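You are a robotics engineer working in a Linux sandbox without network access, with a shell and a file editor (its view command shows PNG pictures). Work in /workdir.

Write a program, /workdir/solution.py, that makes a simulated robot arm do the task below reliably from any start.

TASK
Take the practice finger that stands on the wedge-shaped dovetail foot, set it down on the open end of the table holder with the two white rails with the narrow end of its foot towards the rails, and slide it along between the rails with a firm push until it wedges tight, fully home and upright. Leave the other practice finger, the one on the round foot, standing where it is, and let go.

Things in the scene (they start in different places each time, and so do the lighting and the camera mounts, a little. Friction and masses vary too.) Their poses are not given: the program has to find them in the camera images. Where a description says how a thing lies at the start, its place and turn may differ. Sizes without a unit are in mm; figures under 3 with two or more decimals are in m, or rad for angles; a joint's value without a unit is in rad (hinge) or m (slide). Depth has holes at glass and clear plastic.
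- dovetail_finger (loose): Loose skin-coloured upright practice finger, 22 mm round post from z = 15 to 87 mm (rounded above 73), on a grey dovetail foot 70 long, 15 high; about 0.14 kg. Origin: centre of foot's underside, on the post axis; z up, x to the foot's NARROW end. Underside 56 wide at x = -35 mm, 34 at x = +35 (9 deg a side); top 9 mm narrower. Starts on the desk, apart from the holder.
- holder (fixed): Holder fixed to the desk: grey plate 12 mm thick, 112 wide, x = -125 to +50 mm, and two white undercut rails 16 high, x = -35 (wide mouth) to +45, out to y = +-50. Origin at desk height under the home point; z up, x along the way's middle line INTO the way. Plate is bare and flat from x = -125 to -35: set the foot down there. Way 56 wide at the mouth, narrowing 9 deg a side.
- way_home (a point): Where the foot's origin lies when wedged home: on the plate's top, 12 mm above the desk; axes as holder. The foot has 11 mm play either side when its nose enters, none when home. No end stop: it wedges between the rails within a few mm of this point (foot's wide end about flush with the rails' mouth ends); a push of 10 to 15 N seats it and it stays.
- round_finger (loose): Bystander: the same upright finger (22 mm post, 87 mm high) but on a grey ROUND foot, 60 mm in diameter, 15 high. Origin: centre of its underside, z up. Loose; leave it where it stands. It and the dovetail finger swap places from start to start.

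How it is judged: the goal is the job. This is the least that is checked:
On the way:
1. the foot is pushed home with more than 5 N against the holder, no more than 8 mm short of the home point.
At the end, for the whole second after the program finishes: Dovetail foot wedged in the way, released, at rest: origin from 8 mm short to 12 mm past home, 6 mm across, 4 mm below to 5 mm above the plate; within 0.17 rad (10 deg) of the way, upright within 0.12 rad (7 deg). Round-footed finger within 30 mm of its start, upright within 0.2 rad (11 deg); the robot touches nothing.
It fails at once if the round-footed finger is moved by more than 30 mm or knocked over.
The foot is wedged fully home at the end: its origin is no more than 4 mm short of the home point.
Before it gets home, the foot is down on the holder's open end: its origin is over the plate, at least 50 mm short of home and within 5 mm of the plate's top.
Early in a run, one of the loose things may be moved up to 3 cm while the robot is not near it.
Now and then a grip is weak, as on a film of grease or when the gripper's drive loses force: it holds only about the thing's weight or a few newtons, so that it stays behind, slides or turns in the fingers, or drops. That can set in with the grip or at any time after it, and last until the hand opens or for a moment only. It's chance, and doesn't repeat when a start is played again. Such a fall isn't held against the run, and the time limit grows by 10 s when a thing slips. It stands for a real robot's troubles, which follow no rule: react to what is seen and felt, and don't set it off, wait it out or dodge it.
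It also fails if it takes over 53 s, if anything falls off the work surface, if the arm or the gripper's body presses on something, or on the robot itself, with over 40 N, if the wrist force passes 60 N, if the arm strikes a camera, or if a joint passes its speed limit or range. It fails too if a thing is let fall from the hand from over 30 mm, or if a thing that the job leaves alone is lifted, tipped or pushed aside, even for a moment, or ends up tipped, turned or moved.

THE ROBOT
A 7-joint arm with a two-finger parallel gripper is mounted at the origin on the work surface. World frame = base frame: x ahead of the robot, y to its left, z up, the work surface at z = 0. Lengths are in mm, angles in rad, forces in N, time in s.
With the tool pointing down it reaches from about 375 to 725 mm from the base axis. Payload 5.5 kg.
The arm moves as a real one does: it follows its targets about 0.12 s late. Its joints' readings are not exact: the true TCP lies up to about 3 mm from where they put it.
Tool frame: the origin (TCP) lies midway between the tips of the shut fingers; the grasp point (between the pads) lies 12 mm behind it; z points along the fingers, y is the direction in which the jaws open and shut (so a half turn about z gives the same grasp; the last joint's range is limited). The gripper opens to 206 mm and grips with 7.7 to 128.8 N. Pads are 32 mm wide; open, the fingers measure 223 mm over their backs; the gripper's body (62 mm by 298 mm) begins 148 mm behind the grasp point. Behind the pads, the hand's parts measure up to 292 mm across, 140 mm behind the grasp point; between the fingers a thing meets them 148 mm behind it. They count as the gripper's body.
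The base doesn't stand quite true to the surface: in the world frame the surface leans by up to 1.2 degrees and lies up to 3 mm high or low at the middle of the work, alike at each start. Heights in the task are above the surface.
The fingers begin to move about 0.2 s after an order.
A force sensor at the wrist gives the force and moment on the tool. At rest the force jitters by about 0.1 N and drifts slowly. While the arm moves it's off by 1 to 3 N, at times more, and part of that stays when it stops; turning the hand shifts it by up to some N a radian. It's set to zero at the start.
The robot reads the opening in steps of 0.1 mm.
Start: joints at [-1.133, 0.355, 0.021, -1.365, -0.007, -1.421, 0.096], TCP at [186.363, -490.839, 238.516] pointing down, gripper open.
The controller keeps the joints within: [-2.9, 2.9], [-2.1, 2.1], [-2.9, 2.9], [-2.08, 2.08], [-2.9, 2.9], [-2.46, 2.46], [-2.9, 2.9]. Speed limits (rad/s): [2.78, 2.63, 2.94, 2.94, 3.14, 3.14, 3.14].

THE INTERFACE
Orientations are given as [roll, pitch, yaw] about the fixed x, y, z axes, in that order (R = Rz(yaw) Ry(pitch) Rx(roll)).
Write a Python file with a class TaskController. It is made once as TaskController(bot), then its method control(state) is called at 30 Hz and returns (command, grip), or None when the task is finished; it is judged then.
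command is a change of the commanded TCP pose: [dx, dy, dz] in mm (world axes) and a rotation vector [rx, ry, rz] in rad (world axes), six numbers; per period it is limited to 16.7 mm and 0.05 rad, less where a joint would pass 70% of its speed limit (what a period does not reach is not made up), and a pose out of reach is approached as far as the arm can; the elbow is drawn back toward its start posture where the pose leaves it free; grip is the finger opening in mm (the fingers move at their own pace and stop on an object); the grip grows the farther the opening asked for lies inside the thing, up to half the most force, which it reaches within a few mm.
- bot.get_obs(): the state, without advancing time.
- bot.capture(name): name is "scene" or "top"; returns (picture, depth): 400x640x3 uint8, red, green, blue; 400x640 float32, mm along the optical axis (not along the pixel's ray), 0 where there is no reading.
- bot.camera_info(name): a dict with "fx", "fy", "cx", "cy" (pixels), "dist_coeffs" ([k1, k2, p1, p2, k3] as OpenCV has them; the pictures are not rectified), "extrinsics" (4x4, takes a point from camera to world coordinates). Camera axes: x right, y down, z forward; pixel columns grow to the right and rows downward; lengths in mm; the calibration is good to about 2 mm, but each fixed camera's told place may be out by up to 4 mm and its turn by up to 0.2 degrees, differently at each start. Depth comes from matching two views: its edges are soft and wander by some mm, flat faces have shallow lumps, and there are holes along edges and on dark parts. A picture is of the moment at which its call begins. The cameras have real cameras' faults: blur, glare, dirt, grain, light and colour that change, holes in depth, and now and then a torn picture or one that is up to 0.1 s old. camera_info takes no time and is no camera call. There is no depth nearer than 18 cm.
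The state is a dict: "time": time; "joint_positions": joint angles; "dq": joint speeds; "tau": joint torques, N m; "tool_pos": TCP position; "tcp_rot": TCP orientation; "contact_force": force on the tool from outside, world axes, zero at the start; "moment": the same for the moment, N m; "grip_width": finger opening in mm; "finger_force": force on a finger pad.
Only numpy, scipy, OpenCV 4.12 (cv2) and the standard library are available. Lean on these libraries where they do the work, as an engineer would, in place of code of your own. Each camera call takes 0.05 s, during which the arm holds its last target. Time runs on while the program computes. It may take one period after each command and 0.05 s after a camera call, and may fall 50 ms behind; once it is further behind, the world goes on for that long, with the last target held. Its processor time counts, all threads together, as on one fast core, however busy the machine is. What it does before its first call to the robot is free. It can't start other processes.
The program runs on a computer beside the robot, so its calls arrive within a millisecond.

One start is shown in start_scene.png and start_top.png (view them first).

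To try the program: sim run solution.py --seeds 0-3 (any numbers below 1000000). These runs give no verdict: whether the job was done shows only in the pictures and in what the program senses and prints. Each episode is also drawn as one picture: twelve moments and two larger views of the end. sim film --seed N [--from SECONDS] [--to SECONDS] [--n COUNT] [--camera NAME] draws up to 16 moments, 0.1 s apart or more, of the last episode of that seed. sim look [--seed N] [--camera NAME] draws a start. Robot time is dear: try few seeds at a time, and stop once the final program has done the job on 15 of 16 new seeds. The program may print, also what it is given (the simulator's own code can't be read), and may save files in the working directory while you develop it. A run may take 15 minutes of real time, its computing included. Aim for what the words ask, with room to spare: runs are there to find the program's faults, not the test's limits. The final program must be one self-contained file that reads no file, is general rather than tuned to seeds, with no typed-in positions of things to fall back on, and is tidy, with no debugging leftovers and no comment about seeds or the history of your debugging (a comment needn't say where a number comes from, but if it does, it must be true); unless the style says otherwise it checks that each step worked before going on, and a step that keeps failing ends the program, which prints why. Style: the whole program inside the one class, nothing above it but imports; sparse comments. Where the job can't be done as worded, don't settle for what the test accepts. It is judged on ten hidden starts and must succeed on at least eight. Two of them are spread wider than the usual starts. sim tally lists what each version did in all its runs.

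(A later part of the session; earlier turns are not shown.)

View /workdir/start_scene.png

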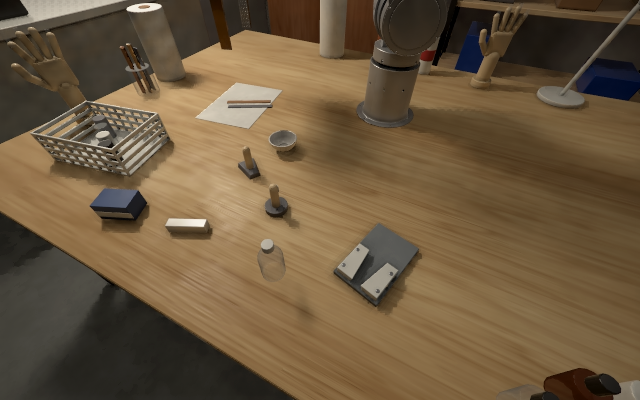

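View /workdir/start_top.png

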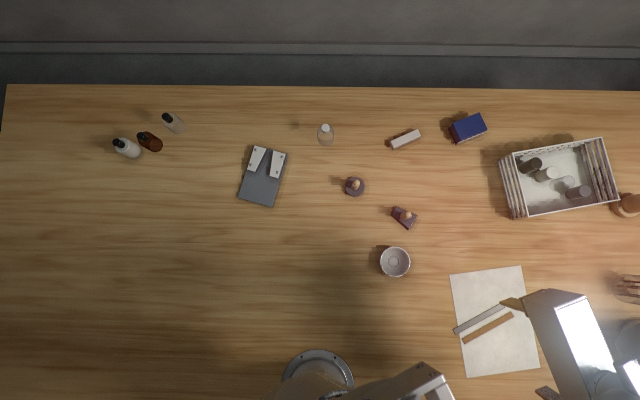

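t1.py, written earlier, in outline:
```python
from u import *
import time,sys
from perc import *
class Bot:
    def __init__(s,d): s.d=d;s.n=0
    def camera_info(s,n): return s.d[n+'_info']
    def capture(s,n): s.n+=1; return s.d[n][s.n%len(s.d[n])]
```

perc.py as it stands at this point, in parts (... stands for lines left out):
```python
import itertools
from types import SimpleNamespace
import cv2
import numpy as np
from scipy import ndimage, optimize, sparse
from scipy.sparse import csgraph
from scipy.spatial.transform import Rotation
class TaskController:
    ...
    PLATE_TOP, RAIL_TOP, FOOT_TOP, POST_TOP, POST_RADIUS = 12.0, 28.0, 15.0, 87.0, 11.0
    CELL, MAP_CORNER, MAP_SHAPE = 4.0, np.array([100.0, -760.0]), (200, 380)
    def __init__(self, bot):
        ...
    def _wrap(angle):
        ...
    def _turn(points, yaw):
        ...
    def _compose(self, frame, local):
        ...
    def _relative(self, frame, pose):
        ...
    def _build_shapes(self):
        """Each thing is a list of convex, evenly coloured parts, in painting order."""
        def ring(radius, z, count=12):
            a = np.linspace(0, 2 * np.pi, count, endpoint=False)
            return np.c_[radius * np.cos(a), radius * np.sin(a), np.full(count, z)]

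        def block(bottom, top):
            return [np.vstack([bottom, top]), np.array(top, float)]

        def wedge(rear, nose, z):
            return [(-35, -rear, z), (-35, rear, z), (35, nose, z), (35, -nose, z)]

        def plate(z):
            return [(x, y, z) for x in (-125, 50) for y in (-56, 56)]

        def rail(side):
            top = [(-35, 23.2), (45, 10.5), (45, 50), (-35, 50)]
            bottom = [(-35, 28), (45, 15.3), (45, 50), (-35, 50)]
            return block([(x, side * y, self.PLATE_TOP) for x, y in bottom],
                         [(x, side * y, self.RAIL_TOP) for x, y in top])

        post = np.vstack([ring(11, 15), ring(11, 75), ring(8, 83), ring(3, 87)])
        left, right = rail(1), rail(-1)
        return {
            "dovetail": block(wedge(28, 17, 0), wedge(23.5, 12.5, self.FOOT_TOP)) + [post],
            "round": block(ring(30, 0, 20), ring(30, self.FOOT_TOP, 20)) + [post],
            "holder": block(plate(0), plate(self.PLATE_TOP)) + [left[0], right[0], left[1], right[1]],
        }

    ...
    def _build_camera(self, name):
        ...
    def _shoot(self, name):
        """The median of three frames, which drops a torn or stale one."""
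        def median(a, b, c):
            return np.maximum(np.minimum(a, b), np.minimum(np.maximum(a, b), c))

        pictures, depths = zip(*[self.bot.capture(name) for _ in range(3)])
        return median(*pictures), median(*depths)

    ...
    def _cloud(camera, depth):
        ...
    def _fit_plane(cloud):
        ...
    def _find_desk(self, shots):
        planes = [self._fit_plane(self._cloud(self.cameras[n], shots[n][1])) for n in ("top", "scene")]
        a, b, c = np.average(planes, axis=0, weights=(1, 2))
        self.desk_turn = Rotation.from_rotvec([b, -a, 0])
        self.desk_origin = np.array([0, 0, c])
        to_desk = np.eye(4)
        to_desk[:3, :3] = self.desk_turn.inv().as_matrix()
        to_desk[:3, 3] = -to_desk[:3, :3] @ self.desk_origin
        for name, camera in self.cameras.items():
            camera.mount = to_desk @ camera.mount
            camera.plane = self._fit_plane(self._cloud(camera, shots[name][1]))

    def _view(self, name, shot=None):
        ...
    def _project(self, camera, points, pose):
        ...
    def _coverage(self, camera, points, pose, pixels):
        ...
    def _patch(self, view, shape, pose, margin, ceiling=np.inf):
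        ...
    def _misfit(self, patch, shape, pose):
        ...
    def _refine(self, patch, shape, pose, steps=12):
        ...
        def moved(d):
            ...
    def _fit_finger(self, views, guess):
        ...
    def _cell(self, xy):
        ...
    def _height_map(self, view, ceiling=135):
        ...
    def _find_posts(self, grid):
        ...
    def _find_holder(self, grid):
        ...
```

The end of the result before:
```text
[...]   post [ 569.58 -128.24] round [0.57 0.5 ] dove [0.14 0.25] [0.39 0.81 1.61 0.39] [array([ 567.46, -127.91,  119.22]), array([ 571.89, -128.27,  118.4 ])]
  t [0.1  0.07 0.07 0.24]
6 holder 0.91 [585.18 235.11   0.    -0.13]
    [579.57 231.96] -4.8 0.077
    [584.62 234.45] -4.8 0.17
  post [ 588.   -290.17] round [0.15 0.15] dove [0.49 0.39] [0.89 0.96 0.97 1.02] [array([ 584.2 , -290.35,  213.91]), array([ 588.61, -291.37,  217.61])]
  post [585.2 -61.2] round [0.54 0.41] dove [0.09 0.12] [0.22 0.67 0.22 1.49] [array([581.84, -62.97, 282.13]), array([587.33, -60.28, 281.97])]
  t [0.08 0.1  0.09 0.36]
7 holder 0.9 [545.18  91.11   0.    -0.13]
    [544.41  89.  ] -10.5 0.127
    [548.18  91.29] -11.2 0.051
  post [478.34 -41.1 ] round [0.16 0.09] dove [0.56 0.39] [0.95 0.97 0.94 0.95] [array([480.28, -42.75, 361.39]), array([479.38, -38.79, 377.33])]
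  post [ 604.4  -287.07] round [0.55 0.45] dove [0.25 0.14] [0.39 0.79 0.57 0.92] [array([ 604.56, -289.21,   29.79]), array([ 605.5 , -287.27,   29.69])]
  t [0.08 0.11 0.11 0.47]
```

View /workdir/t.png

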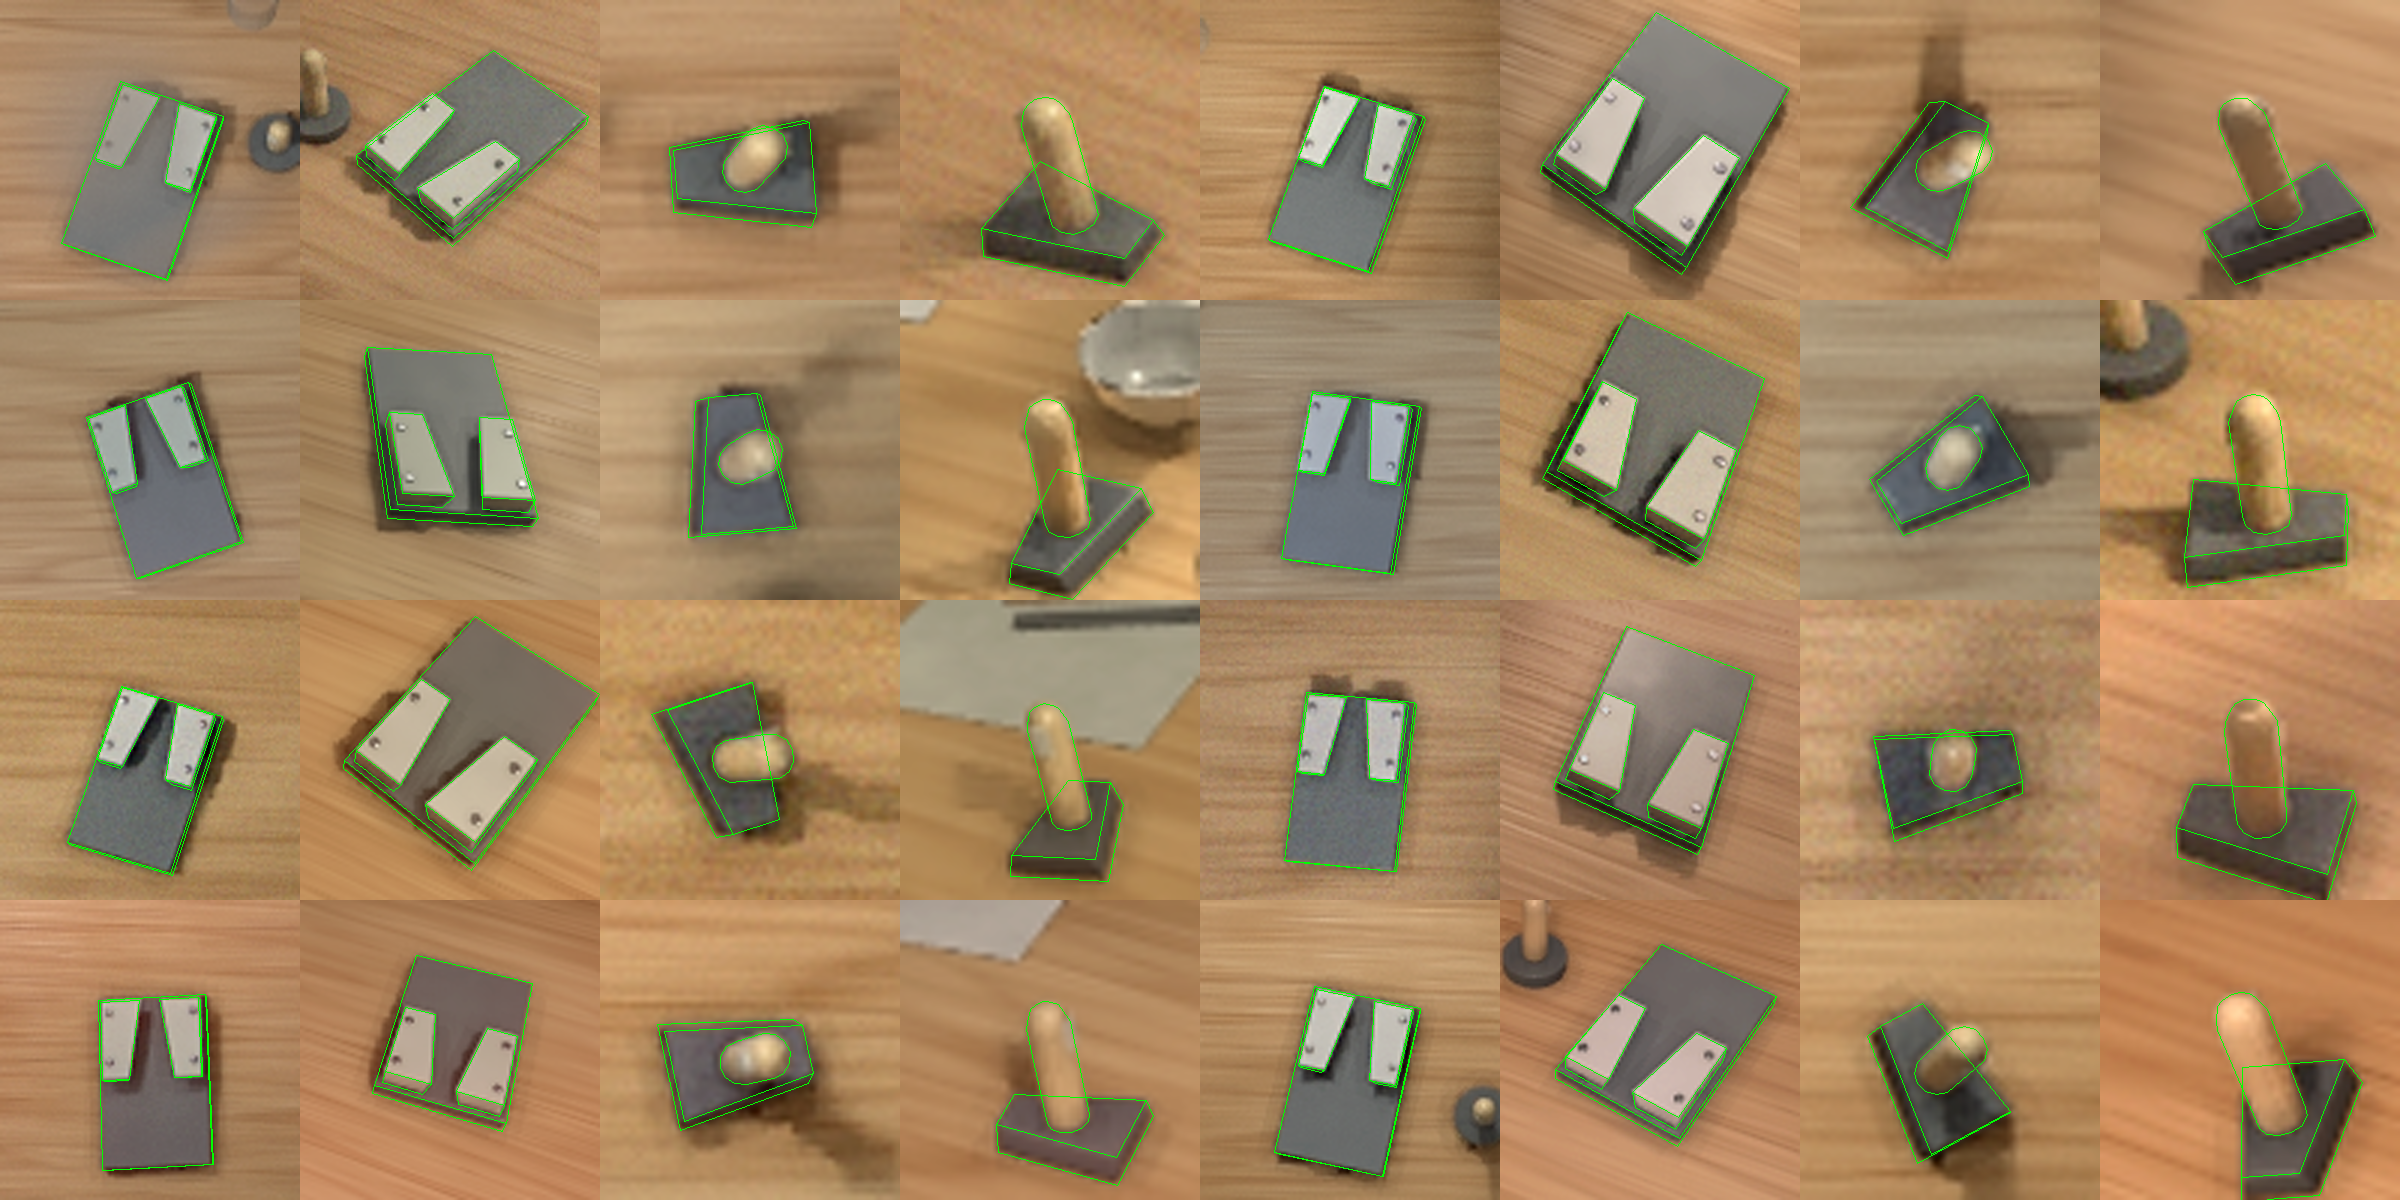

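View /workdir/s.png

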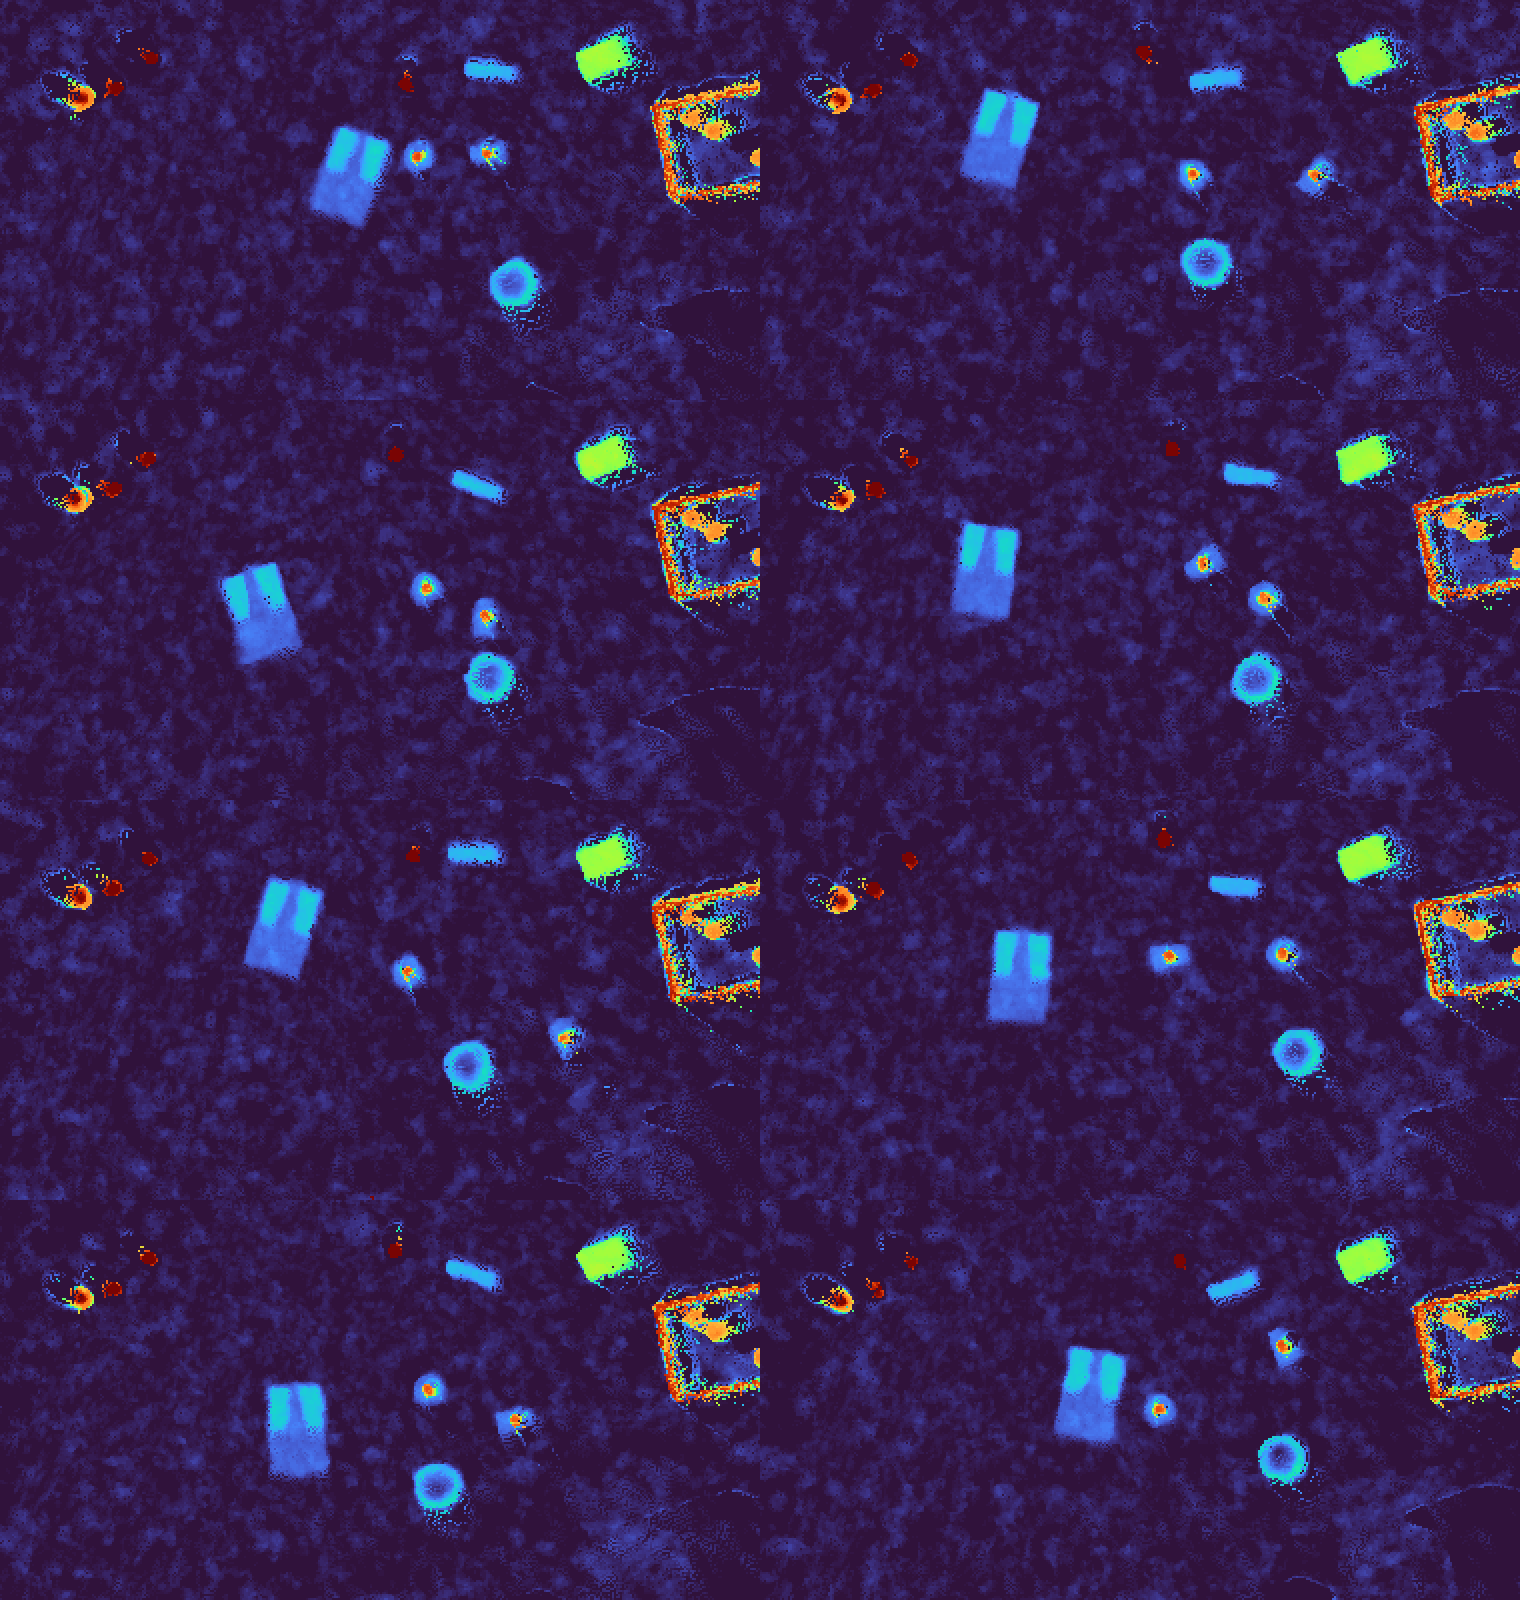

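```bash
cd /workdir; cat > solution.py <<'E'
from types import SimpleNamespace

import cv2
import numpy as np
from scipy import ndimage, optimize, sparse
from scipy.sparse import csgraph
from scipy.spatial.transform import Rotation


class TaskController:
    """Picks up the dovetail finger, carries it low to the holder and wedges it home.

    Poses are (x, y, z, yaw) in a frame that lies in the desk's surface. Units: mm, rad, N, s.
    """

    class Setback(Exception):
        """A step did not work; the finger is let go of, found again and regripped."""

    PERIOD = 1 / 30
    ATTEMPTS = 5
    PLATE_TOP, RAIL_TOP, FOOT_TOP, POST_TOP, FOOT_REACH = 12.0, 28.0, 15.0, 87.0, 45.0
    CELL, MAP_CORNER, MAP_SHAPE = 4.0, np.array([100.0, -760.0]), (200, 380)
    OPEN, SHUT = 58.0, 10.0
    HOVER, GRIP_HEIGHT, CARRY_HEIGHTS = 140.0, 27.0, (24.0, 40.0, 62.0, 105.0)
    LANDING = np.array([-85.0, 0.0, PLATE_TOP, 0.0])
    PUSH, PRESS = 14.0, 3.5

    def __init__(self, bot):
        cv2.setNumThreads(1)
        self.bot = bot
        self.shapes = self._build_shapes()
        self.cells = self.MAP_CORNER + self.CELL * np.dstack(np.indices(self.MAP_SHAPE))
        self.cameras = {name: self._build_camera(name) for name in ("top", "scene")}
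        self.grip = self.OPEN
        self.plan = self._job()

    def control(self, state):
        self.state = state
        return next(self.plan, None)

    # ---- the job

    def _job(self):
        for _ in range(self.ATTEMPTS):
            try:
                self._survey()
                break
            except self.Setback as setback:
                print(setback)
        else:
            print("Stopped: the things were not found.")
            return
        self._take_over()
        yield from self._move(self._grasp_pose(self.HOVER), 450)
        self.landed = pushed = False
        for attempt in range(self.ATTEMPTS + 1):
            try:
                self._locate()
                if pushed and self._is_home():
                    print("Done: the foot is wedged home.")
                    return
                if attempt < self.ATTEMPTS:
                    pushed = False
                    yield from self._pick()
                    if not self._is_in_way():
                        yield from self._carry()
                    yield from self._land()
                    yield from self._push_home()
                    pushed = True
            except self.Setback as setback:
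                print(f"{self.state['time']:.1f} s: {setback}")
            yield from self._let_go()
        print(f"Stopped: the foot is not home after {self.ATTEMPTS} attempts.")

    def _is_home(self):
        x, y, _, yaw = self._relative(self.holder, self.foot)
        return -3.5 < x < 10 and abs(y) < 5 and abs(yaw) < 0.15

    def _is_in_way(self):
        x, y, _, yaw = self._relative(self.holder, self.foot)
        return -68 < x < 15 and abs(y) < 16 and abs(yaw) < 0.5

    def _grasp_pose(self, height):
        """Jaws across the foot, or as near to that as the last joint allows."""
        bearing = np.arctan2(self.foot[1], self.foot[0])
        yaw = bearing + np.clip(self._wrap(self.foot[3] - bearing), -2.5, 2.5)
        return np.r_[self.foot[:2], self.foot[2] + height, yaw]

    def _pick(self):
        yield from self._move(self._grasp_pose(self.HOVER), 250)
        if not (yield from self._move(self._grasp_pose(self.GRIP_HEIGHT), 130, guard=9)):
            raise self.Setback("The hand met something on its way down.")
        for self.grip in np.linspace(self.OPEN, self.SHUT, 14):
            yield from self._hold(1)
        yield from self._hold(12)
        self._check_grip()
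        self.held = self._relative(self._tcp(), self.foot)

    def _check_grip(self):
        if not 18 < self.state["grip_width"] < 27:
            raise self.Setback("The post is not between the fingers.")

    def _carry(self):
        path, height = self._plan_path()
        if not (yield from self._move(np.r_[self.target[:2], height - self.held[2], self.target[3]], 80, guard=12)):
            raise self.Setback("The foot caught on something as it was lifted.")
        self._check_held()
        bearing = np.arctan2(path[-1, 1], path[-1, 0])
        yaw = bearing + self._wrap(self.holder[3] - self.held[3] - bearing)
        near = np.argmax(self._plate_distance(path) < self.FOOT_REACH + 12)
        yield from self._carry_along(path[:near + 1], height, yaw)
        self._check_held()
        yaw += self._wrap(self.holder[3] - self.held[3] - yaw)
        yield from self._carry_along(path[near:], height, yaw)
        self._check_held()

    def _carry_along(self, path, height, yaw):
        yaws = np.linspace(self.target[3], yaw, len(path) + 1)[1:]
        poses = [np.r_[xy, height, a] - self._turn(np.r_[self.held[:3], 0], a) for xy, a in zip(path, yaws)]
        if not (yield from self._move(poses, 170, guard=9)):
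            raise self.Setback("The foot met something while it was carried.")

    def _land(self):
        self.zero = yield from self._rest_wrench()
        if self._is_in_way():
            self.zero[2] -= 1.4
            return
        goal = self._compose(self.holder, self.LANDING)
        yaw = self.target[3] + self._wrap(goal[3] - self.held[3] - self.target[3])
        touch = np.r_[goal[:3], yaw] - self._turn(np.r_[self.held[:3], 0], yaw)
        yield from self._move(touch + (0, 0, 6, 0), 60, guard=8)
        if not (yield from self._move(touch - (0, 0, 7, 0), 10, guard=self.PRESS)):
            return
        raise self.Setback("The plate was not felt under the foot.")

    def _push_home(self):
        """Slides along the way, giving way to the rails sideways and in yaw."""
        floor = self.target[2] - 4
        firm = 0
        for _ in range(int(8 / self.PERIOD)):
            wrench = self._wrench() - self.zero
            along, across, up = self._turn(wrench[:3], -self.holder[3])
            x = self._relative(self.holder, self._compose(self._tcp(), self.held))[0]
            firm = firm + 1 if -along > self.PUSH - 2 else 0
            if firm > 15:
                if x < -10:
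                    raise self.Setback(f"The foot jammed {-x:.0f} mm short of home.")
                return
            if x > 14:
                raise self.Setback("The fingers slid off the post in the push.")
            self._check_grip()
            cruise = np.interp(x, (-45, -15), (45, 14))
            speed = [np.clip(0.8 * (self.PUSH + along), -8, 14) * cruise / 14,
                     np.clip(0.6 * self._beyond(across, 0.7), -10, 10),
                     np.clip(0.4 * (up - self.PRESS), -4, 4),
                     np.clip(0.25 * self._beyond(wrench[5], 0.03), -0.15, 0.15)]
            pose = self.target + self._turn(speed, self.holder[3]) * self.PERIOD
            pose[2] = max(pose[2], floor)
            yield self._command(pose)
        raise self.Setback("The push did not become firm.")

    def _let_go(self):
        if self.grip < self.OPEN:
            foot = self._compose(self._tcp(), self.held)
            gap = foot[2] - self._floor(foot[:2])
            if gap > 5:
                yield from self._move(self.target - (0, 0, gap + 1, 0), 30, guard=5)
            else:
                yield from self._move(self._tcp(), 30)
            self.foot = np.r_[foot[:2], self._floor(foot[:2]), foot[3]]
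            self.grip = self.OPEN
            yield from self._hold(14)
        yield from self._move(np.r_[self.target[:2], self.HOVER + self.foot[2], self.target[3]], 200)

    # ---- moving and feeling

    def _take_over(self):
        self.sent = np.array(self.state["tool_pos"]), Rotation.from_euler("xyz", self.state["tcp_rot"])
        self.target = np.array([0, 0, 0, self.state["tcp_rot"][2]])
        self.target = self._tcp()

    def _tcp(self):
        position = self.desk_turn.inv().apply(self.state["tool_pos"] - self.desk_origin)
        yaw = self.target[3] + self._wrap(self.state["tcp_rot"][2] - self.target[3])
        return np.r_[position, yaw]

    def _wrench(self):
        return np.r_[self.state["contact_force"], self.state["moment"]]

    def _rest_wrench(self):
        readings = []
        for _ in range(4):
            yield from self._hold(1)
            readings.append(self._wrench())
        return np.mean(readings, axis=0)

    def _command(self, pose):
        position = self.desk_turn.apply(pose[:3]) + self.desk_origin
        turn = self.desk_turn * Rotation.from_euler("xyz", (np.pi, 0, pose[3]))
        change = np.r_[position - self.sent[0], (turn * self.sent[1].inv()).as_rotvec()]
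        self.sent, self.target = (position, turn), np.array(pose)
        return change, float(self.grip)

    def _hold(self, periods):
        for _ in range(periods):
            yield self._command(self.target)

    def _move(self, poses, speed, guard=np.inf):
        """Follows the poses smoothly. Returns False, having stopped, if the force changes by over guard."""
        poses = np.vstack([self.target, poses])
        legs = np.diff(poses, axis=0)
        times = np.maximum(np.linalg.norm(legs[:, :3], axis=1) / speed, abs(legs[:, 3]) / 1.3)
        times = np.r_[0, np.cumsum(times + 1e-6)]
        ramp = np.hanning(int(np.interp(speed, (10, 150), (5, 13))))[1:-1]
        rate = np.convolve(np.ones(int(times[-1] / self.PERIOD) + 1), ramp)
        clock = np.cumsum(np.r_[rate, np.zeros(6)]) * times[-1] / rate.sum()
        start = self._wrench()[:3]
        for now in clock:
            yield self._command(np.array([np.interp(now, times, column) for column in poses.T]))
            if np.linalg.norm(self._wrench()[:3] - start) > guard:
                yield self._command(self._tcp())
                return False
        if np.linalg.norm((self._tcp() - self.target) * (1, 1, 1, 100)) > 8:
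            # The arm does not make up what it could not reach: go on from where it is.
            self._take_over()
        return True

    # ---- planning the carry

    def _plate_distance(self, xy):
        local = self._turn(xy - self.holder[:2], -self.holder[3])
        return np.linalg.norm(np.maximum(abs(local + (37.5, 0)) - (87.5, 56), 0), axis=-1)

    def _floor(self, xy):
        return self.PLATE_TOP if self._plate_distance(xy) == 0 else 0.0

    def _note_clutter(self, grid):
        """Adds to the map what is neither the holder nor one of the two fingers."""
        x, y = np.moveaxis(self._turn(self.cells - self.foot[:2], -self.foot[3]), -1, 0)
        known = (abs(x) < 47) & (abs(y) < 36 - 0.158 * x) | (self._plate_distance(self.cells) < 12)
        known |= np.linalg.norm(self.cells - self.bystander[:2], axis=-1) < 42
        grid = ndimage.grey_opening(np.where(known, 0, grid), size=2)
        # A clear bottle shows only its cap.
        grid = np.maximum(grid, ndimage.maximum_filter(np.where(grid > 100, grid, 0), size=11))
        self.clutter = np.maximum(self.clutter, grid)

    def _plan_path(self):
        """The lowest roomy way to the landing place: a finger that slips then stays upright."""
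        goal = self._compose(self.holder, self.LANDING)[:2]
        cells = self.cells[::2, ::2]
        ends = [np.linalg.norm(cells - xy, axis=-1).argmin() for xy in (self.foot[:2], goal)]
        nodes = np.arange(cells[..., 0].size).reshape(cells.shape[:2])
        radius = np.linalg.norm(cells, axis=-1)
        away = np.linalg.norm(cells - self.bystander[:2], axis=-1)
        local = self._turn(cells - self.holder[:2], -self.holder[3])
        to_rails = np.linalg.norm(np.maximum(abs(local - (5, 0)) - (40, 50), 0), axis=-1)
        for height in self.CARRY_HEIGHTS:
            room = ndimage.distance_transform_edt(self.clutter < height - 8)[::2, ::2] * self.CELL
            if height < self.POST_TOP:
                room = np.minimum(room, away - self.bystander_doubt - (25 if height < 30 else 13))
            if height < self.RAIL_TOP + 8:
                room = np.minimum(room, to_rails + 12)
            cost = 1 + (np.maximum(95 - room, 0) / 20) ** 4 + (np.maximum(abs(radius - 550) - 165, 0) / 10) ** 2
            steps = [(i, j) for i in range(3) for j in range(-2, 3) if np.gcd(i, j) == 1 and (i, j) > (0, 0)]
            tails = np.tile(nodes[:-2, 2:-2].ravel(), len(steps))
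            heads = tails + np.repeat([i * nodes.shape[1] + j for i, j in steps], len(tails) // len(steps))
            lengths = np.repeat(np.hypot(*np.transpose(steps)), len(tails) // len(steps))
            graph = sparse.csr_matrix((lengths * (cost.flat[tails] + cost.flat[heads]), (tails, heads)),
                                      shape=(nodes.size, nodes.size))
            _, previous = csgraph.dijkstra(graph, directed=False, indices=ends[1], return_predecessors=True)
            route = [ends[0]]
            while previous[route[-1]] >= 0:
                route.append(previous[route[-1]])
            if room.flat[route].min() > self.FOOT_REACH + 7:
                path = np.vstack([self.foot[:2], cells.reshape(-1, 2)[route[1:-1]], goal])
                path[1:-1] = ndimage.gaussian_filter1d(path, 1.0, axis=0, mode="nearest")[1:-1]
                return path, height
        raise self.Setback("There is no free way to the holder.")

    # ---- looking

    def _survey(self):
        shots = {name: self._shoot(name) for name in self.cameras}
        self._find_desk(shots)
        views = [self._view(name, shot) for name, shot in shots.items()]
        grid = np.maximum(*[self._height_map(view, 135) for view in views])
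        holder = self._find_holder(grid)
        holders = []
        for view in views:
            pose = holder
            for margin in (8, 4):
                pose, misfit = self._refine(self._patch(view, "holder", pose, margin, ceiling=45), "holder", pose)
            holders.append(pose)
        if np.linalg.norm(self._relative(*holders) * (1, 1, 1, 150)) > 18:
            raise self.Setback("The cameras disagree about the holder.")
        # From here on the scene camera works alone, so it is shifted to the two cameras' mean.
        shift = (holders[0] - holders[1])[:3] / 2
        self.holder = np.mean(holders, axis=0)
        fingers = [self._fit_finger(views, np.r_[xy, 0, 0]) for xy in self._find_posts(grid)]
        fingers = sorted(fingers, key=lambda f: min(f.round_misfit, f.misfit))[:2]
        fingers.sort(key=lambda f: f.misfit / f.round_misfit)
        if len(fingers) < 2 or fingers[0].misfit > 0.9 * fingers[0].round_misfit:
            raise self.Setback("The two fingers could not be told apart.")
        self.foot, self.bystander = fingers[0].pose, fingers[1].round_pose
        self.bystander_doubt = 0
        self.clutter = np.zeros(self.MAP_SHAPE)
        self._note_clutter(grid)
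        scene = self.cameras["scene"]
        scene.mount[:3, 3] += shift
        scene.plane[2] -= scene.plane[:2] @ shift[:2]

    def _locate(self):
        """Finds the finger afresh, with the hand open above it."""
        view = self._view("scene")
        grid = self._height_map(view, 115)
        posts = self._find_posts(grid)
        self._follow_bystander(view, posts)
        guesses = [xy for xy in posts if np.linalg.norm(xy - self.bystander[:2]) > 35]
        guesses = sorted(guesses, key=lambda xy: np.linalg.norm(xy - self.foot[:2]))[:1] + [self.foot[:2]]
        for xy in guesses:
            finger = self._fit_finger([view], np.r_[xy, self._floor(xy), 0], self.holder)
            if finger.misfit < min(0.5, finger.round_misfit):
                self.foot = finger.pose
                self._note_clutter(grid)
                return
        raise self.Setback("The dovetail finger is not seen standing.")

    def _follow_bystander(self, view, posts):
        near = [xy for xy in posts if np.linalg.norm(xy - self.bystander[:2]) < 45]
        pose = np.r_[near[0], 0, 0] if near else self.bystander
        pose, misfit = self._refine(self._patch(view, "round", pose, 6, self.holder), "round", pose)
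        if misfit < 0.45:
            self.bystander, self.bystander_doubt = pose, 0
        else:
            self.bystander_doubt = 20

    def _check_held(self):
        """Measures how the finger hangs in the hand."""
        self._check_grip()
        view = self._view("scene")

    # ---- cameras

    def _build_camera(self, name):
        info = self.bot.camera_info(name)
        matrix = np.array([[info["fx"], 0, info["cx"]], [0, info["fy"], info["cy"]], [0, 0, 1]])
        pixels = np.dstack(np.meshgrid(np.arange(640.0), np.arange(400.0))).reshape(-1, 1, 2)
        flat = cv2.undistortPoints(pixels, matrix, np.asarray(info["dist_coeffs"])).reshape(400, 640, 2)
        rays = np.dstack([flat, np.ones((400, 640))]).astype(np.float32)
        return SimpleNamespace(focal=info["fx"], centre=matrix[:2, 2], rays=rays,
                               extrinsics=np.array(info["extrinsics"]))

    def _shoot(self, name):
        """The median of three frames, which drops a torn or stale one."""
        def median(a, b, c):
            return np.maximum(np.minimum(a, b), np.minimum(np.maximum(a, b), c))

        pictures, depths = zip(*[self.bot.capture(name) for _ in range(3)])
        return median(*pictures), median(*depths)

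    @staticmethod
    def _cloud(camera, depth, mount):
        return cv2.transform(camera.rays * depth[..., None], mount[:3])

    @staticmethod
    def _fit_plane(cloud):
        """The desk as (a, b, c) in z = a x + b y + c."""
        p = cloud[::3, ::3].reshape(-1, 3).astype(float)
        p = p[(p[:, 0] > 200) & (p[:, 0] < 800) & (abs(p[:, 1]) < 500) & (abs(p[:, 2]) < 35)]
        basis = np.c_[p[:, :2], np.ones(len(p))]
        keep = np.ones(len(p), bool)
        for band in (12, 7, 5, 4):
            plane = np.linalg.lstsq(basis[keep], p[keep, 2], rcond=None)[0]
            keep = abs(p[:, 2] - basis @ plane) < band
        return plane

    def _find_desk(self, shots):
        planes = [self._fit_plane(self._cloud(camera, shots[name][1], camera.extrinsics))
                  for name, camera in self.cameras.items()]
        a, b, c = np.average(planes, axis=0, weights=(1, 2))
        self.desk_turn = Rotation.from_rotvec([b, -a, 0])
        self.desk_origin = np.array([0, 0, c])
        to_desk = np.eye(4)
        to_desk[:3, :3] = self.desk_turn.inv().as_matrix()
        to_desk[:3, 3] = -to_desk[:3, :3] @ self.desk_origin
        for name, camera in self.cameras.items():
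            camera.mount = to_desk @ camera.extrinsics
            camera.plane = self._fit_plane(self._cloud(camera, shots[name][1], camera.mount))

    def _view(self, name, shot=None):
        camera = self.cameras[name]
        picture, depth = shot or self._shoot(name)
        cloud = self._cloud(camera, depth, camera.mount)
        a, b, c = camera.plane.astype(np.float32)
        height = cloud[..., 2] - (a * cloud[..., 0] + b * cloud[..., 1] + c)
        height[depth <= 0] = np.nan
        return SimpleNamespace(camera=camera, picture=picture, xy=cloud[..., :2], height=height)

    # ---- finding things by their height

    def _height_map(self, view, ceiling):
        filled = np.nan_to_num(view.height)
        height = cv2.medianBlur(filled, 3)
        # Depth beside a tall thing's edge is smeared, so it is left out.
        smeared = cv2.dilate(filled, np.ones((5, 5), np.uint8)) > filled + 40
        valid = (abs(height - view.height) < 8) & (view.height < ceiling) & ~smeared
        cells = np.round((view.xy[valid] - self.MAP_CORNER) / self.CELL).astype(int)
        inside = ((cells >= 0) & (cells < self.MAP_SHAPE)).all(1)
        grid = np.zeros(self.MAP_SHAPE, np.float32)
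        np.maximum.at(grid, tuple(cells[inside].T), height[valid][inside])
        return grid

    def _find_posts(self, grid):
        labels, count = ndimage.label(ndimage.binary_dilation(grid > 55))
        posts = []
        for number in range(1, count + 1):
            blob = (labels == number) & (grid > 55)
            cells = self.cells[blob]
            xy = cells.mean(0)
            if (len(cells) >= 4 and np.ptp(cells, axis=0).max() < 50
                    and 65 < grid[blob].max() < 108 and 280 < np.hypot(*xy) < 800):
                posts.append(xy)
        return posts

    def _find_holder(self, grid):
        half = 29
        offsets = np.dstack(np.mgrid[-half:half + 1, -half:half + 1]) * self.CELL
        grid = np.minimum(grid, 40)
        matches = []
        for yaw in np.linspace(-np.pi, np.pi, 48, endpoint=False):
            x, y = np.moveaxis(self._turn(offsets, -yaw) - (37.5, 0), -1, 0)
            plate = (x > -125) & (x < 50) & (abs(y) < 56)
            rails = (x > -35) & (x < 45) & (abs(y) < 50) & (abs(y) > 17.7 - 0.158 * x)
            template = np.float32(np.where(rails, self.RAIL_TOP, self.PLATE_TOP * plate))
            window = np.float32(ndimage.binary_dilation(plate, iterations=3))
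            gain = (2 * cv2.matchTemplate(grid, template, cv2.TM_CCORR)
                    - cv2.matchTemplate(grid ** 2, window, cv2.TM_CCORR))
            _, peak, _, (column, row) = cv2.minMaxLoc(gain)
            matches.append((peak / (template ** 2).sum(), *self.cells[row + half, column + half], 0, yaw))
        score, *middle = max(matches)
        if score < 0.6:
            raise self.Setback("The holder is not seen.")
        return self._compose(np.array(middle), (37.5, 0, 0, 0))

    # ---- fitting shapes to the colour pictures

    def _build_shapes(self):
        """Each thing is a list of convex, evenly coloured parts, in painting order."""
        def ring(radius, z, count=12):
            a = np.linspace(0, 2 * np.pi, count, endpoint=False)
            return np.c_[radius * np.cos(a), radius * np.sin(a), np.full(count, z)]

        def block(bottom, top):
            return [np.vstack([bottom, top]), np.array(top, float)]

        def wedge(rear, nose, z):
            return [(-35, -rear, z), (-35, rear, z), (35, nose, z), (35, -nose, z)]

        def plate(z):
            return [(x, y, z) for x in (-125, 50) for y in (-56, 56)]

        def rail(side):
            bottom = [(-35, 28), (45, 15.3), (45, 50), (-35, 50)]
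            top = [(-35, 23.2), (45, 10.5), (45, 50), (-35, 50)]
            return block([(x, side * y, self.PLATE_TOP) for x, y in bottom],
                         [(x, side * y, self.RAIL_TOP) for x, y in top])

        post = np.vstack([ring(11, self.FOOT_TOP), ring(11, 75), ring(8, 83), ring(3, self.POST_TOP)])
        left, right = rail(1), rail(-1)
        return {
            "dovetail": block(wedge(28, 17, 0), wedge(23.5, 12.5, self.FOOT_TOP)) + [post],
            "round": block(ring(30, 0, 20), ring(30, self.FOOT_TOP, 20)) + [post],
            "holder": block(plate(0), plate(self.PLATE_TOP)) + [left[0], right[0], left[1], right[1]],
        }

    def _project(self, camera, points, pose):
        p = (self._turn(points, pose[3]) + pose[:3] - camera.mount[:3, 3]) @ camera.mount[:3, :3]
        return camera.focal * p[:, :2] / p[:, 2:]

    def _coverage(self, camera, points, pose, pixels):
        hull = self._project(camera, points, pose)
        hull = hull[cv2.convexHull(hull.astype(np.float32), returnPoints=False)[:, 0]]
        edges = np.roll(hull, -1, 0) - hull
        normals = edges[:, ::-1] * (1, -1) / (np.hypot(*edges.T)[:, None] + 1e-9)
        outside = (normals @ pixels - (normals * hull).sum(1)[:, None]).max(0)
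        return 0.5 - 0.5 * np.tanh(outside / 0.8)

    def _patch(self, view, shape, pose, margin, holder=None, ceiling=None):
        """The pixels round a thing, less those that show something above the ceiling."""
        camera = view.camera
        ceiling = pose[2] + self.POST_TOP + 20 if ceiling is None else ceiling
        body = self.shapes[shape][0] if shape == "holder" else self.shapes["round"][0] * (1.3, 1.3, 1)
        outline = self._project(camera, body, pose) + camera.centre
        hull = cv2.convexHull(np.round(outline).astype(np.int32))
        mask = np.zeros(view.height.shape, np.uint8)
        cv2.fillConvexPoly(mask, hull, 1)
        cv2.polylines(mask, [hull], True, 1, 2 * margin)
        mask[cv2.dilate(np.uint8(view.height > ceiling), np.ones((5, 5), np.uint8)) > 0] = 0
        index = np.nonzero(mask)
        if len(index[0]) < 60:
            raise self.Setback("The camera's view is blocked.")
        pixels = camera.focal * camera.rays[index][:, :2].T.astype(float)
        r, g, b = view.picture[index].astype(float).T
        light = (r + g + b) / max(np.median(r + g + b), 1) + 0.15
        # Warmth tells wood from grey whatever the shadows; lightness tells the greys apart.
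        features = np.c_[6 * (r - b) / (light * max(np.median(r + g + b), 1)), 1.85 * np.sqrt(light)]
        backdrop = [] if holder is None else [self._coverage(camera, part, holder, pixels)
                                              for part in self.shapes["holder"]]
        patch = SimpleNamespace(camera=camera, index=index, pixels=pixels, features=features,
                                backdrop=[layer for layer in backdrop if layer.max() > 0.1])
        patch.variance = np.mean(self._residual(patch, []) ** 2) + 1e-9
        return patch

    @staticmethod
    def _residual(patch, layers):
        """What remains of the patch when each layer's visible part is given its best colour."""
        free = np.ones(len(patch.features))
        visible = []
        for layer in (patch.backdrop + layers)[::-1]:
            visible.append(free * layer)
            free = free - visible[-1]
        basis = np.array(visible + [free])
        colours = np.linalg.solve(basis @ basis.T + 1e-3 * np.eye(len(basis)), basis @ patch.features)
        return (patch.features - basis.T @ colours).ravel()

    def _misfit(self, patch, shape, pose):
        return self._residual(patch, [self._coverage(patch.camera, part, pose, patch.pixels)
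                                      for part in self.shapes[shape]])

    def _refine(self, patch, shape, pose):
        """The best pose at the same height, and the share of the patch's variance it leaves unexplained."""
        def moved(d):
            return pose + (d[0], d[1], 0, d[2] / 30 if shape != "round" else 0)

        def residual(d):
            return self._misfit(patch, shape, moved(d))

        fit = optimize.least_squares(residual, np.zeros(3), lambda d: optimize.approx_fprime(d, residual, 0.1),
                                     x_scale=5.0, ftol=2e-3, max_nfev=12)
        return moved(fit.x), np.mean(fit.fun ** 2) / patch.variance

    def _fit_finger(self, views, guess, holder=None):
        """Fits both kinds of foot near a place, the dovetail at any yaw."""
        starts = [self._refine(self._patch(view, "round", guess, 5, holder), "round", guess)[0] for view in views]
        patches = [self._patch(view, "round", pose, 3, holder) for view, pose in zip(views, starts)]
        rounds = [self._refine(patch, "round", pose) for patch, pose in zip(patches, starts)]

        def cost(yaw):
            return sum(np.log(np.mean(self._misfit(patch, "dovetail", np.r_[pose[:3], yaw]) ** 2))
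                       for patch, pose in zip(patches, starts))

        yaw = min(np.linspace(0, 2 * np.pi, 24, endpoint=False), key=cost)
        options = [[self._refine(patch, "dovetail", np.r_[pose[:3], yaw + flip])
                    for patch, pose in zip(patches, starts)] for flip in (0, np.pi)]
        poses, misfits = zip(*min(options, key=lambda fits: np.prod([fit[1] for fit in fits])))
        round_poses, round_misfits = zip(*rounds)
        return SimpleNamespace(pose=np.mean(poses, axis=0), misfit=np.mean(misfits),
                               round_pose=np.mean(round_poses, axis=0), round_misfit=np.mean(round_misfits))

    # ---- plane geometry

    @staticmethod
    def _wrap(angle):
        return (angle + np.pi) % (2 * np.pi) - np.pi

    @staticmethod
    def _beyond(value, band):
        return value - np.clip(value, -band, band)

    @staticmethod
    def _turn(points, yaw):
        c, s = np.cos(yaw), np.sin(yaw)
        turned = np.array(points, float)
        turned[..., :2] = turned[..., :2] @ np.array([[c, s], [-s, c]])
        return turned

    def _compose(self, frame, local):
        return frame + self._turn(local, frame[3])

    def _relative(self, frame, pose):
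        local = self._turn(pose - frame, -frame[3])
        local[3] = self._wrap(local[3])
        return local
E
cat > dbg_tail.py <<'E'

import pickle, os, inspect, traceback
np.set_printoptions(precision=2, suppress=True, linewidth=200)
Base = TaskController
class TaskController(Base):
    def __init__(s, bot):
        s.log=[]; s.views=[]; s.phase=''; s.paths=[]
        super().__init__(bot)
        s.key='%.2f'%s.cameras['top'].extrinsics[0,3]
    def control(s, st):
        try: r=super().control(st)
        except Exception:
            print(traceback.format_exc()); r=None
        g=s.plan; names=[]
        while g is not None and hasattr(g,'gi_code'): names.append(g.gi_code.co_name); g=g.gi_yieldfrom
        ph=names[1] if len(names)>1 else ''
        if ph!=s.phase: print('  [%.1f] %s'%(st['time'],ph)); s.phase=ph
        if hasattr(s,'target'): s.log.append((ph,np.r_[st['time'],s._tcp(),s.target,s._wrench(),st['grip_width'],st['finger_force'],st['joint_positions']]))
        if r is None or st['time']>52.5 and not hasattr(s,'saved'):
            s.saved=1
            keep={k:getattr(s,k,None) for k in('log','views','paths','holder','desk_turn','desk_origin','clutter','bystander','zero','held')}
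            keep['cams']={n:(getattr(c,'mount',None),getattr(c,'plane',None),s.bot.camera_info(n)) for n,c in s.cameras.items()}
            pickle.dump(keep,open('runs/%s.pkl'%s.key,'wb')); print('KEY',s.key,'end %.1f'%st['time'])
        return r
    def _shoot(s,name):
        shot=super()._shoot(name)
        who=[f.function for f in inspect.stack(0)[1:4]]
        s.views.append(dict(name=name,shot=shot,who=who,t=s.state['time'],tcp=s._tcp() if hasattr(s,'target') else None,**{k:np.copy(getattr(s,k,None)) for k in('held','foot','bystander')}))
        return shot
    def _survey(s):
        super()._survey(); print('  holder',s.holder,'foot',s.foot,'round',s.bystander[:2])
    def _locate(s):
        super()._locate(); print('  foot',s.foot,'rel',s._relative(s.holder,s.foot),'round',s.bystander[:2],s.bystander_doubt)
    def _fit_finger(s,*a,**k):
        f=super()._fit_finger(*a,**k); print('    fit',f.pose,'%.2f round %.2f'%(f.misfit,f.round_misfit)); return f
    def _plan_path(s):
        r=super()._plan_path(); s.paths.append(r); print('  path h',r[1],'len %.0f'%np.linalg.norm(np.diff(r[0],axis=0),axis=1).sum()); return r
    def _check_held(s,*a):
        super()._check_held(*a); print('  held',s.held,'ff %.1f'%s.state['finger_force'])
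    def _push_home(s):
        try: yield from super()._push_home()
        finally:
            w=s._wrench()-s.zero
            print('  pushed rel',s._relative(s.holder,s._compose(s._tcp(),s.held)),'F',s._turn(w[:3],-s.holder[3]),w[3:],'ff %.1f'%s.state['finger_force'])
E
mkdir -p runs; cat > go.sh <<'E'
cat solution.py dbg_tail.py > dev.py; sim run dev.py --seeds $1
E
cat > t2.py <<'E'
from t1 import *
from solution import TaskController
for i in range(8):
    c=TaskController(Bot(load(i)));t=time.process_time()
    f0=c._fit_finger
    def ff(*a):
        f=f0(*a);print('    fit',f.pose,'%.2f round %.2f'%(f.misfit,f.round_misfit));return f
    c._fit_finger=ff
    c._survey();t1=time.process_time();print(i,c.holder,c.foot,c.bystander);c._locate();t2=time.process_time()
    p,h=c._plan_path();print('  ',c.foot,c.bystander,c.bystander_doubt,h,len(p),np.diff([t,t1,t2,time.process_time()]))
E
OMP_NUM_THREADS=1 OPENBLAS_NUM_THREADS=1 python3 t2.py
```

```text
    fit [585.47 -79.76   0.     5.01] 0.54 round 0.18
    fit [ 589.73 -217.17    0.      1.61] 0.14 round 0.55
0 [583.02  45.45   0.    -0.34] [ 589.73 -217.17    0.      1.61] [584.19 -78.37   0.     0.  ]
    fit [ 590.13 -217.41    0.      1.61] 0.14 round 0.55
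   [ 590.13 -217.41    0.      1.61] [584.19 -78.55   0.     0.  ] 0 24.0 33 [0.61 0.14 0.02]
    fit [ 462.61 -211.85    0.      0.06] 0.14 round 0.49
    fit [520.33 -96.52   0.     5.23] 0.49 round 0.13
1 [506.83 247.49   0.     0.32] [ 462.61 -211.85    0.      0.06] [518.32 -94.5    0.     0.  ]
    fit [ 461.23 -212.07    0.      0.07] 0.18 round 0.46
   [ 461.23 -212.07    0.      0.07] [518.02 -94.68   0.     0.  ] 0 24.0 53 [0.38 0.1  0.02]
    fit [ 422.16 -368.63    0.      3.47] 0.17 round 0.43
    fit [553.84 -62.31   0.     4.24] 0.58 round 0.26
2 [680.74 180.75   0.    -0.28] [ 422.16 -368.63    0.      3.47] [555.17 -58.73   0.     0.  ]
    fit [ 422.83 -366.76    0.      3.48] 0.13 round 0.37
   [ 422.83 -366.76    0.      3.48] [555.93 -57.76   0.     0.  ] 0 24.0 48 [0.38 0.09 0.01]
    fit [ 456.78 -271.83    0.      4.93] 0.20 round 0.54
    fit [ 519.08 -102.67    0.      5.05] 0.55 round 0.22
3 [477.79 167.03   0.     0.07] [ 456.78 -271.83    0.      4.93] [ 517.83 -100.04    0.      0.  ]
    fit [ 455.97 -271.34    0.      4.92] 0.13 round 0.40
   [ 455.97 -271.34    0.      4.92] [517.42 -99.56   0.     0.  ] 0 24.0 57 [0.44 0.08 0.02]
    fit [ 544.7  -354.53    0.      5.79] 0.15 round 0.52
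    fit [ 543.14 -113.03    0.      3.93] 0.48 round 0.14
4 [656.97 266.12   0.    -0.29] [ 544.7  -354.53    0.      5.79] [ 546.26 -109.57    0.      0.  ]
    fit [ 545.86 -357.68    0.      5.79] 0.12 round 0.42
   [ 545.86 -357.68    0.      5.79] [ 546.95 -111.42    0.      0.  ] 0 24.0 56 [0.62 0.14 0.02]
    fit [ 498.62 -254.68    0.      3.94] 0.50 round 0.17
    fit [ 569.65 -128.12    0.      2.07] 0.19 round 0.54
5 [594.98 300.68   0.    -0.15] [ 569.65 -128.12    0.      2.07] [ 501.46 -251.54    0.      0.  ]
    fit [ 570.52 -128.35    0.      2.07] 0.24 round 0.50
   [ 570.52 -128.35    0.      2.07] [ 502.99 -252.09    0.      0.  ] 0 24.0 44 [0.67 0.14 0.02]
    fit [ 586.2  -291.23    0.      3.78] 0.44 round 0.14
    fit [584.49 -61.65   0.     4.92] 0.09 round 0.48
6 [582.12 233.2    0.    -0.08] [584.49 -61.65   0.     4.92] [ 589.31 -287.84    0.      0.  ]
    fit [584.56 -61.48   0.     4.92] 0.10 round 0.42
   [584.56 -61.48   0.     4.92] [ 589.87 -287.92    0.      0.  ] 0 24.0 26 [0.39 0.09 0.01]
    fit [476.18 -43.22   0.     4.71] 0.50 round 0.12
    fit [ 605.04 -288.17    0.      0.52] 0.19 round 0.53
7 [546.3   90.15   0.    -0.19] [ 605.04 -288.17    0.      0.52] [475.42 -41.24   0.     0.  ]
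    fit [ 603.67 -288.16    0.      0.52] 0.13 round 0.50
   [ 603.67 -288.16    0.      0.52] [474.39 -40.85   0.     0.  ] 0 24.0 46 [0.52 0.14 0.01]
```

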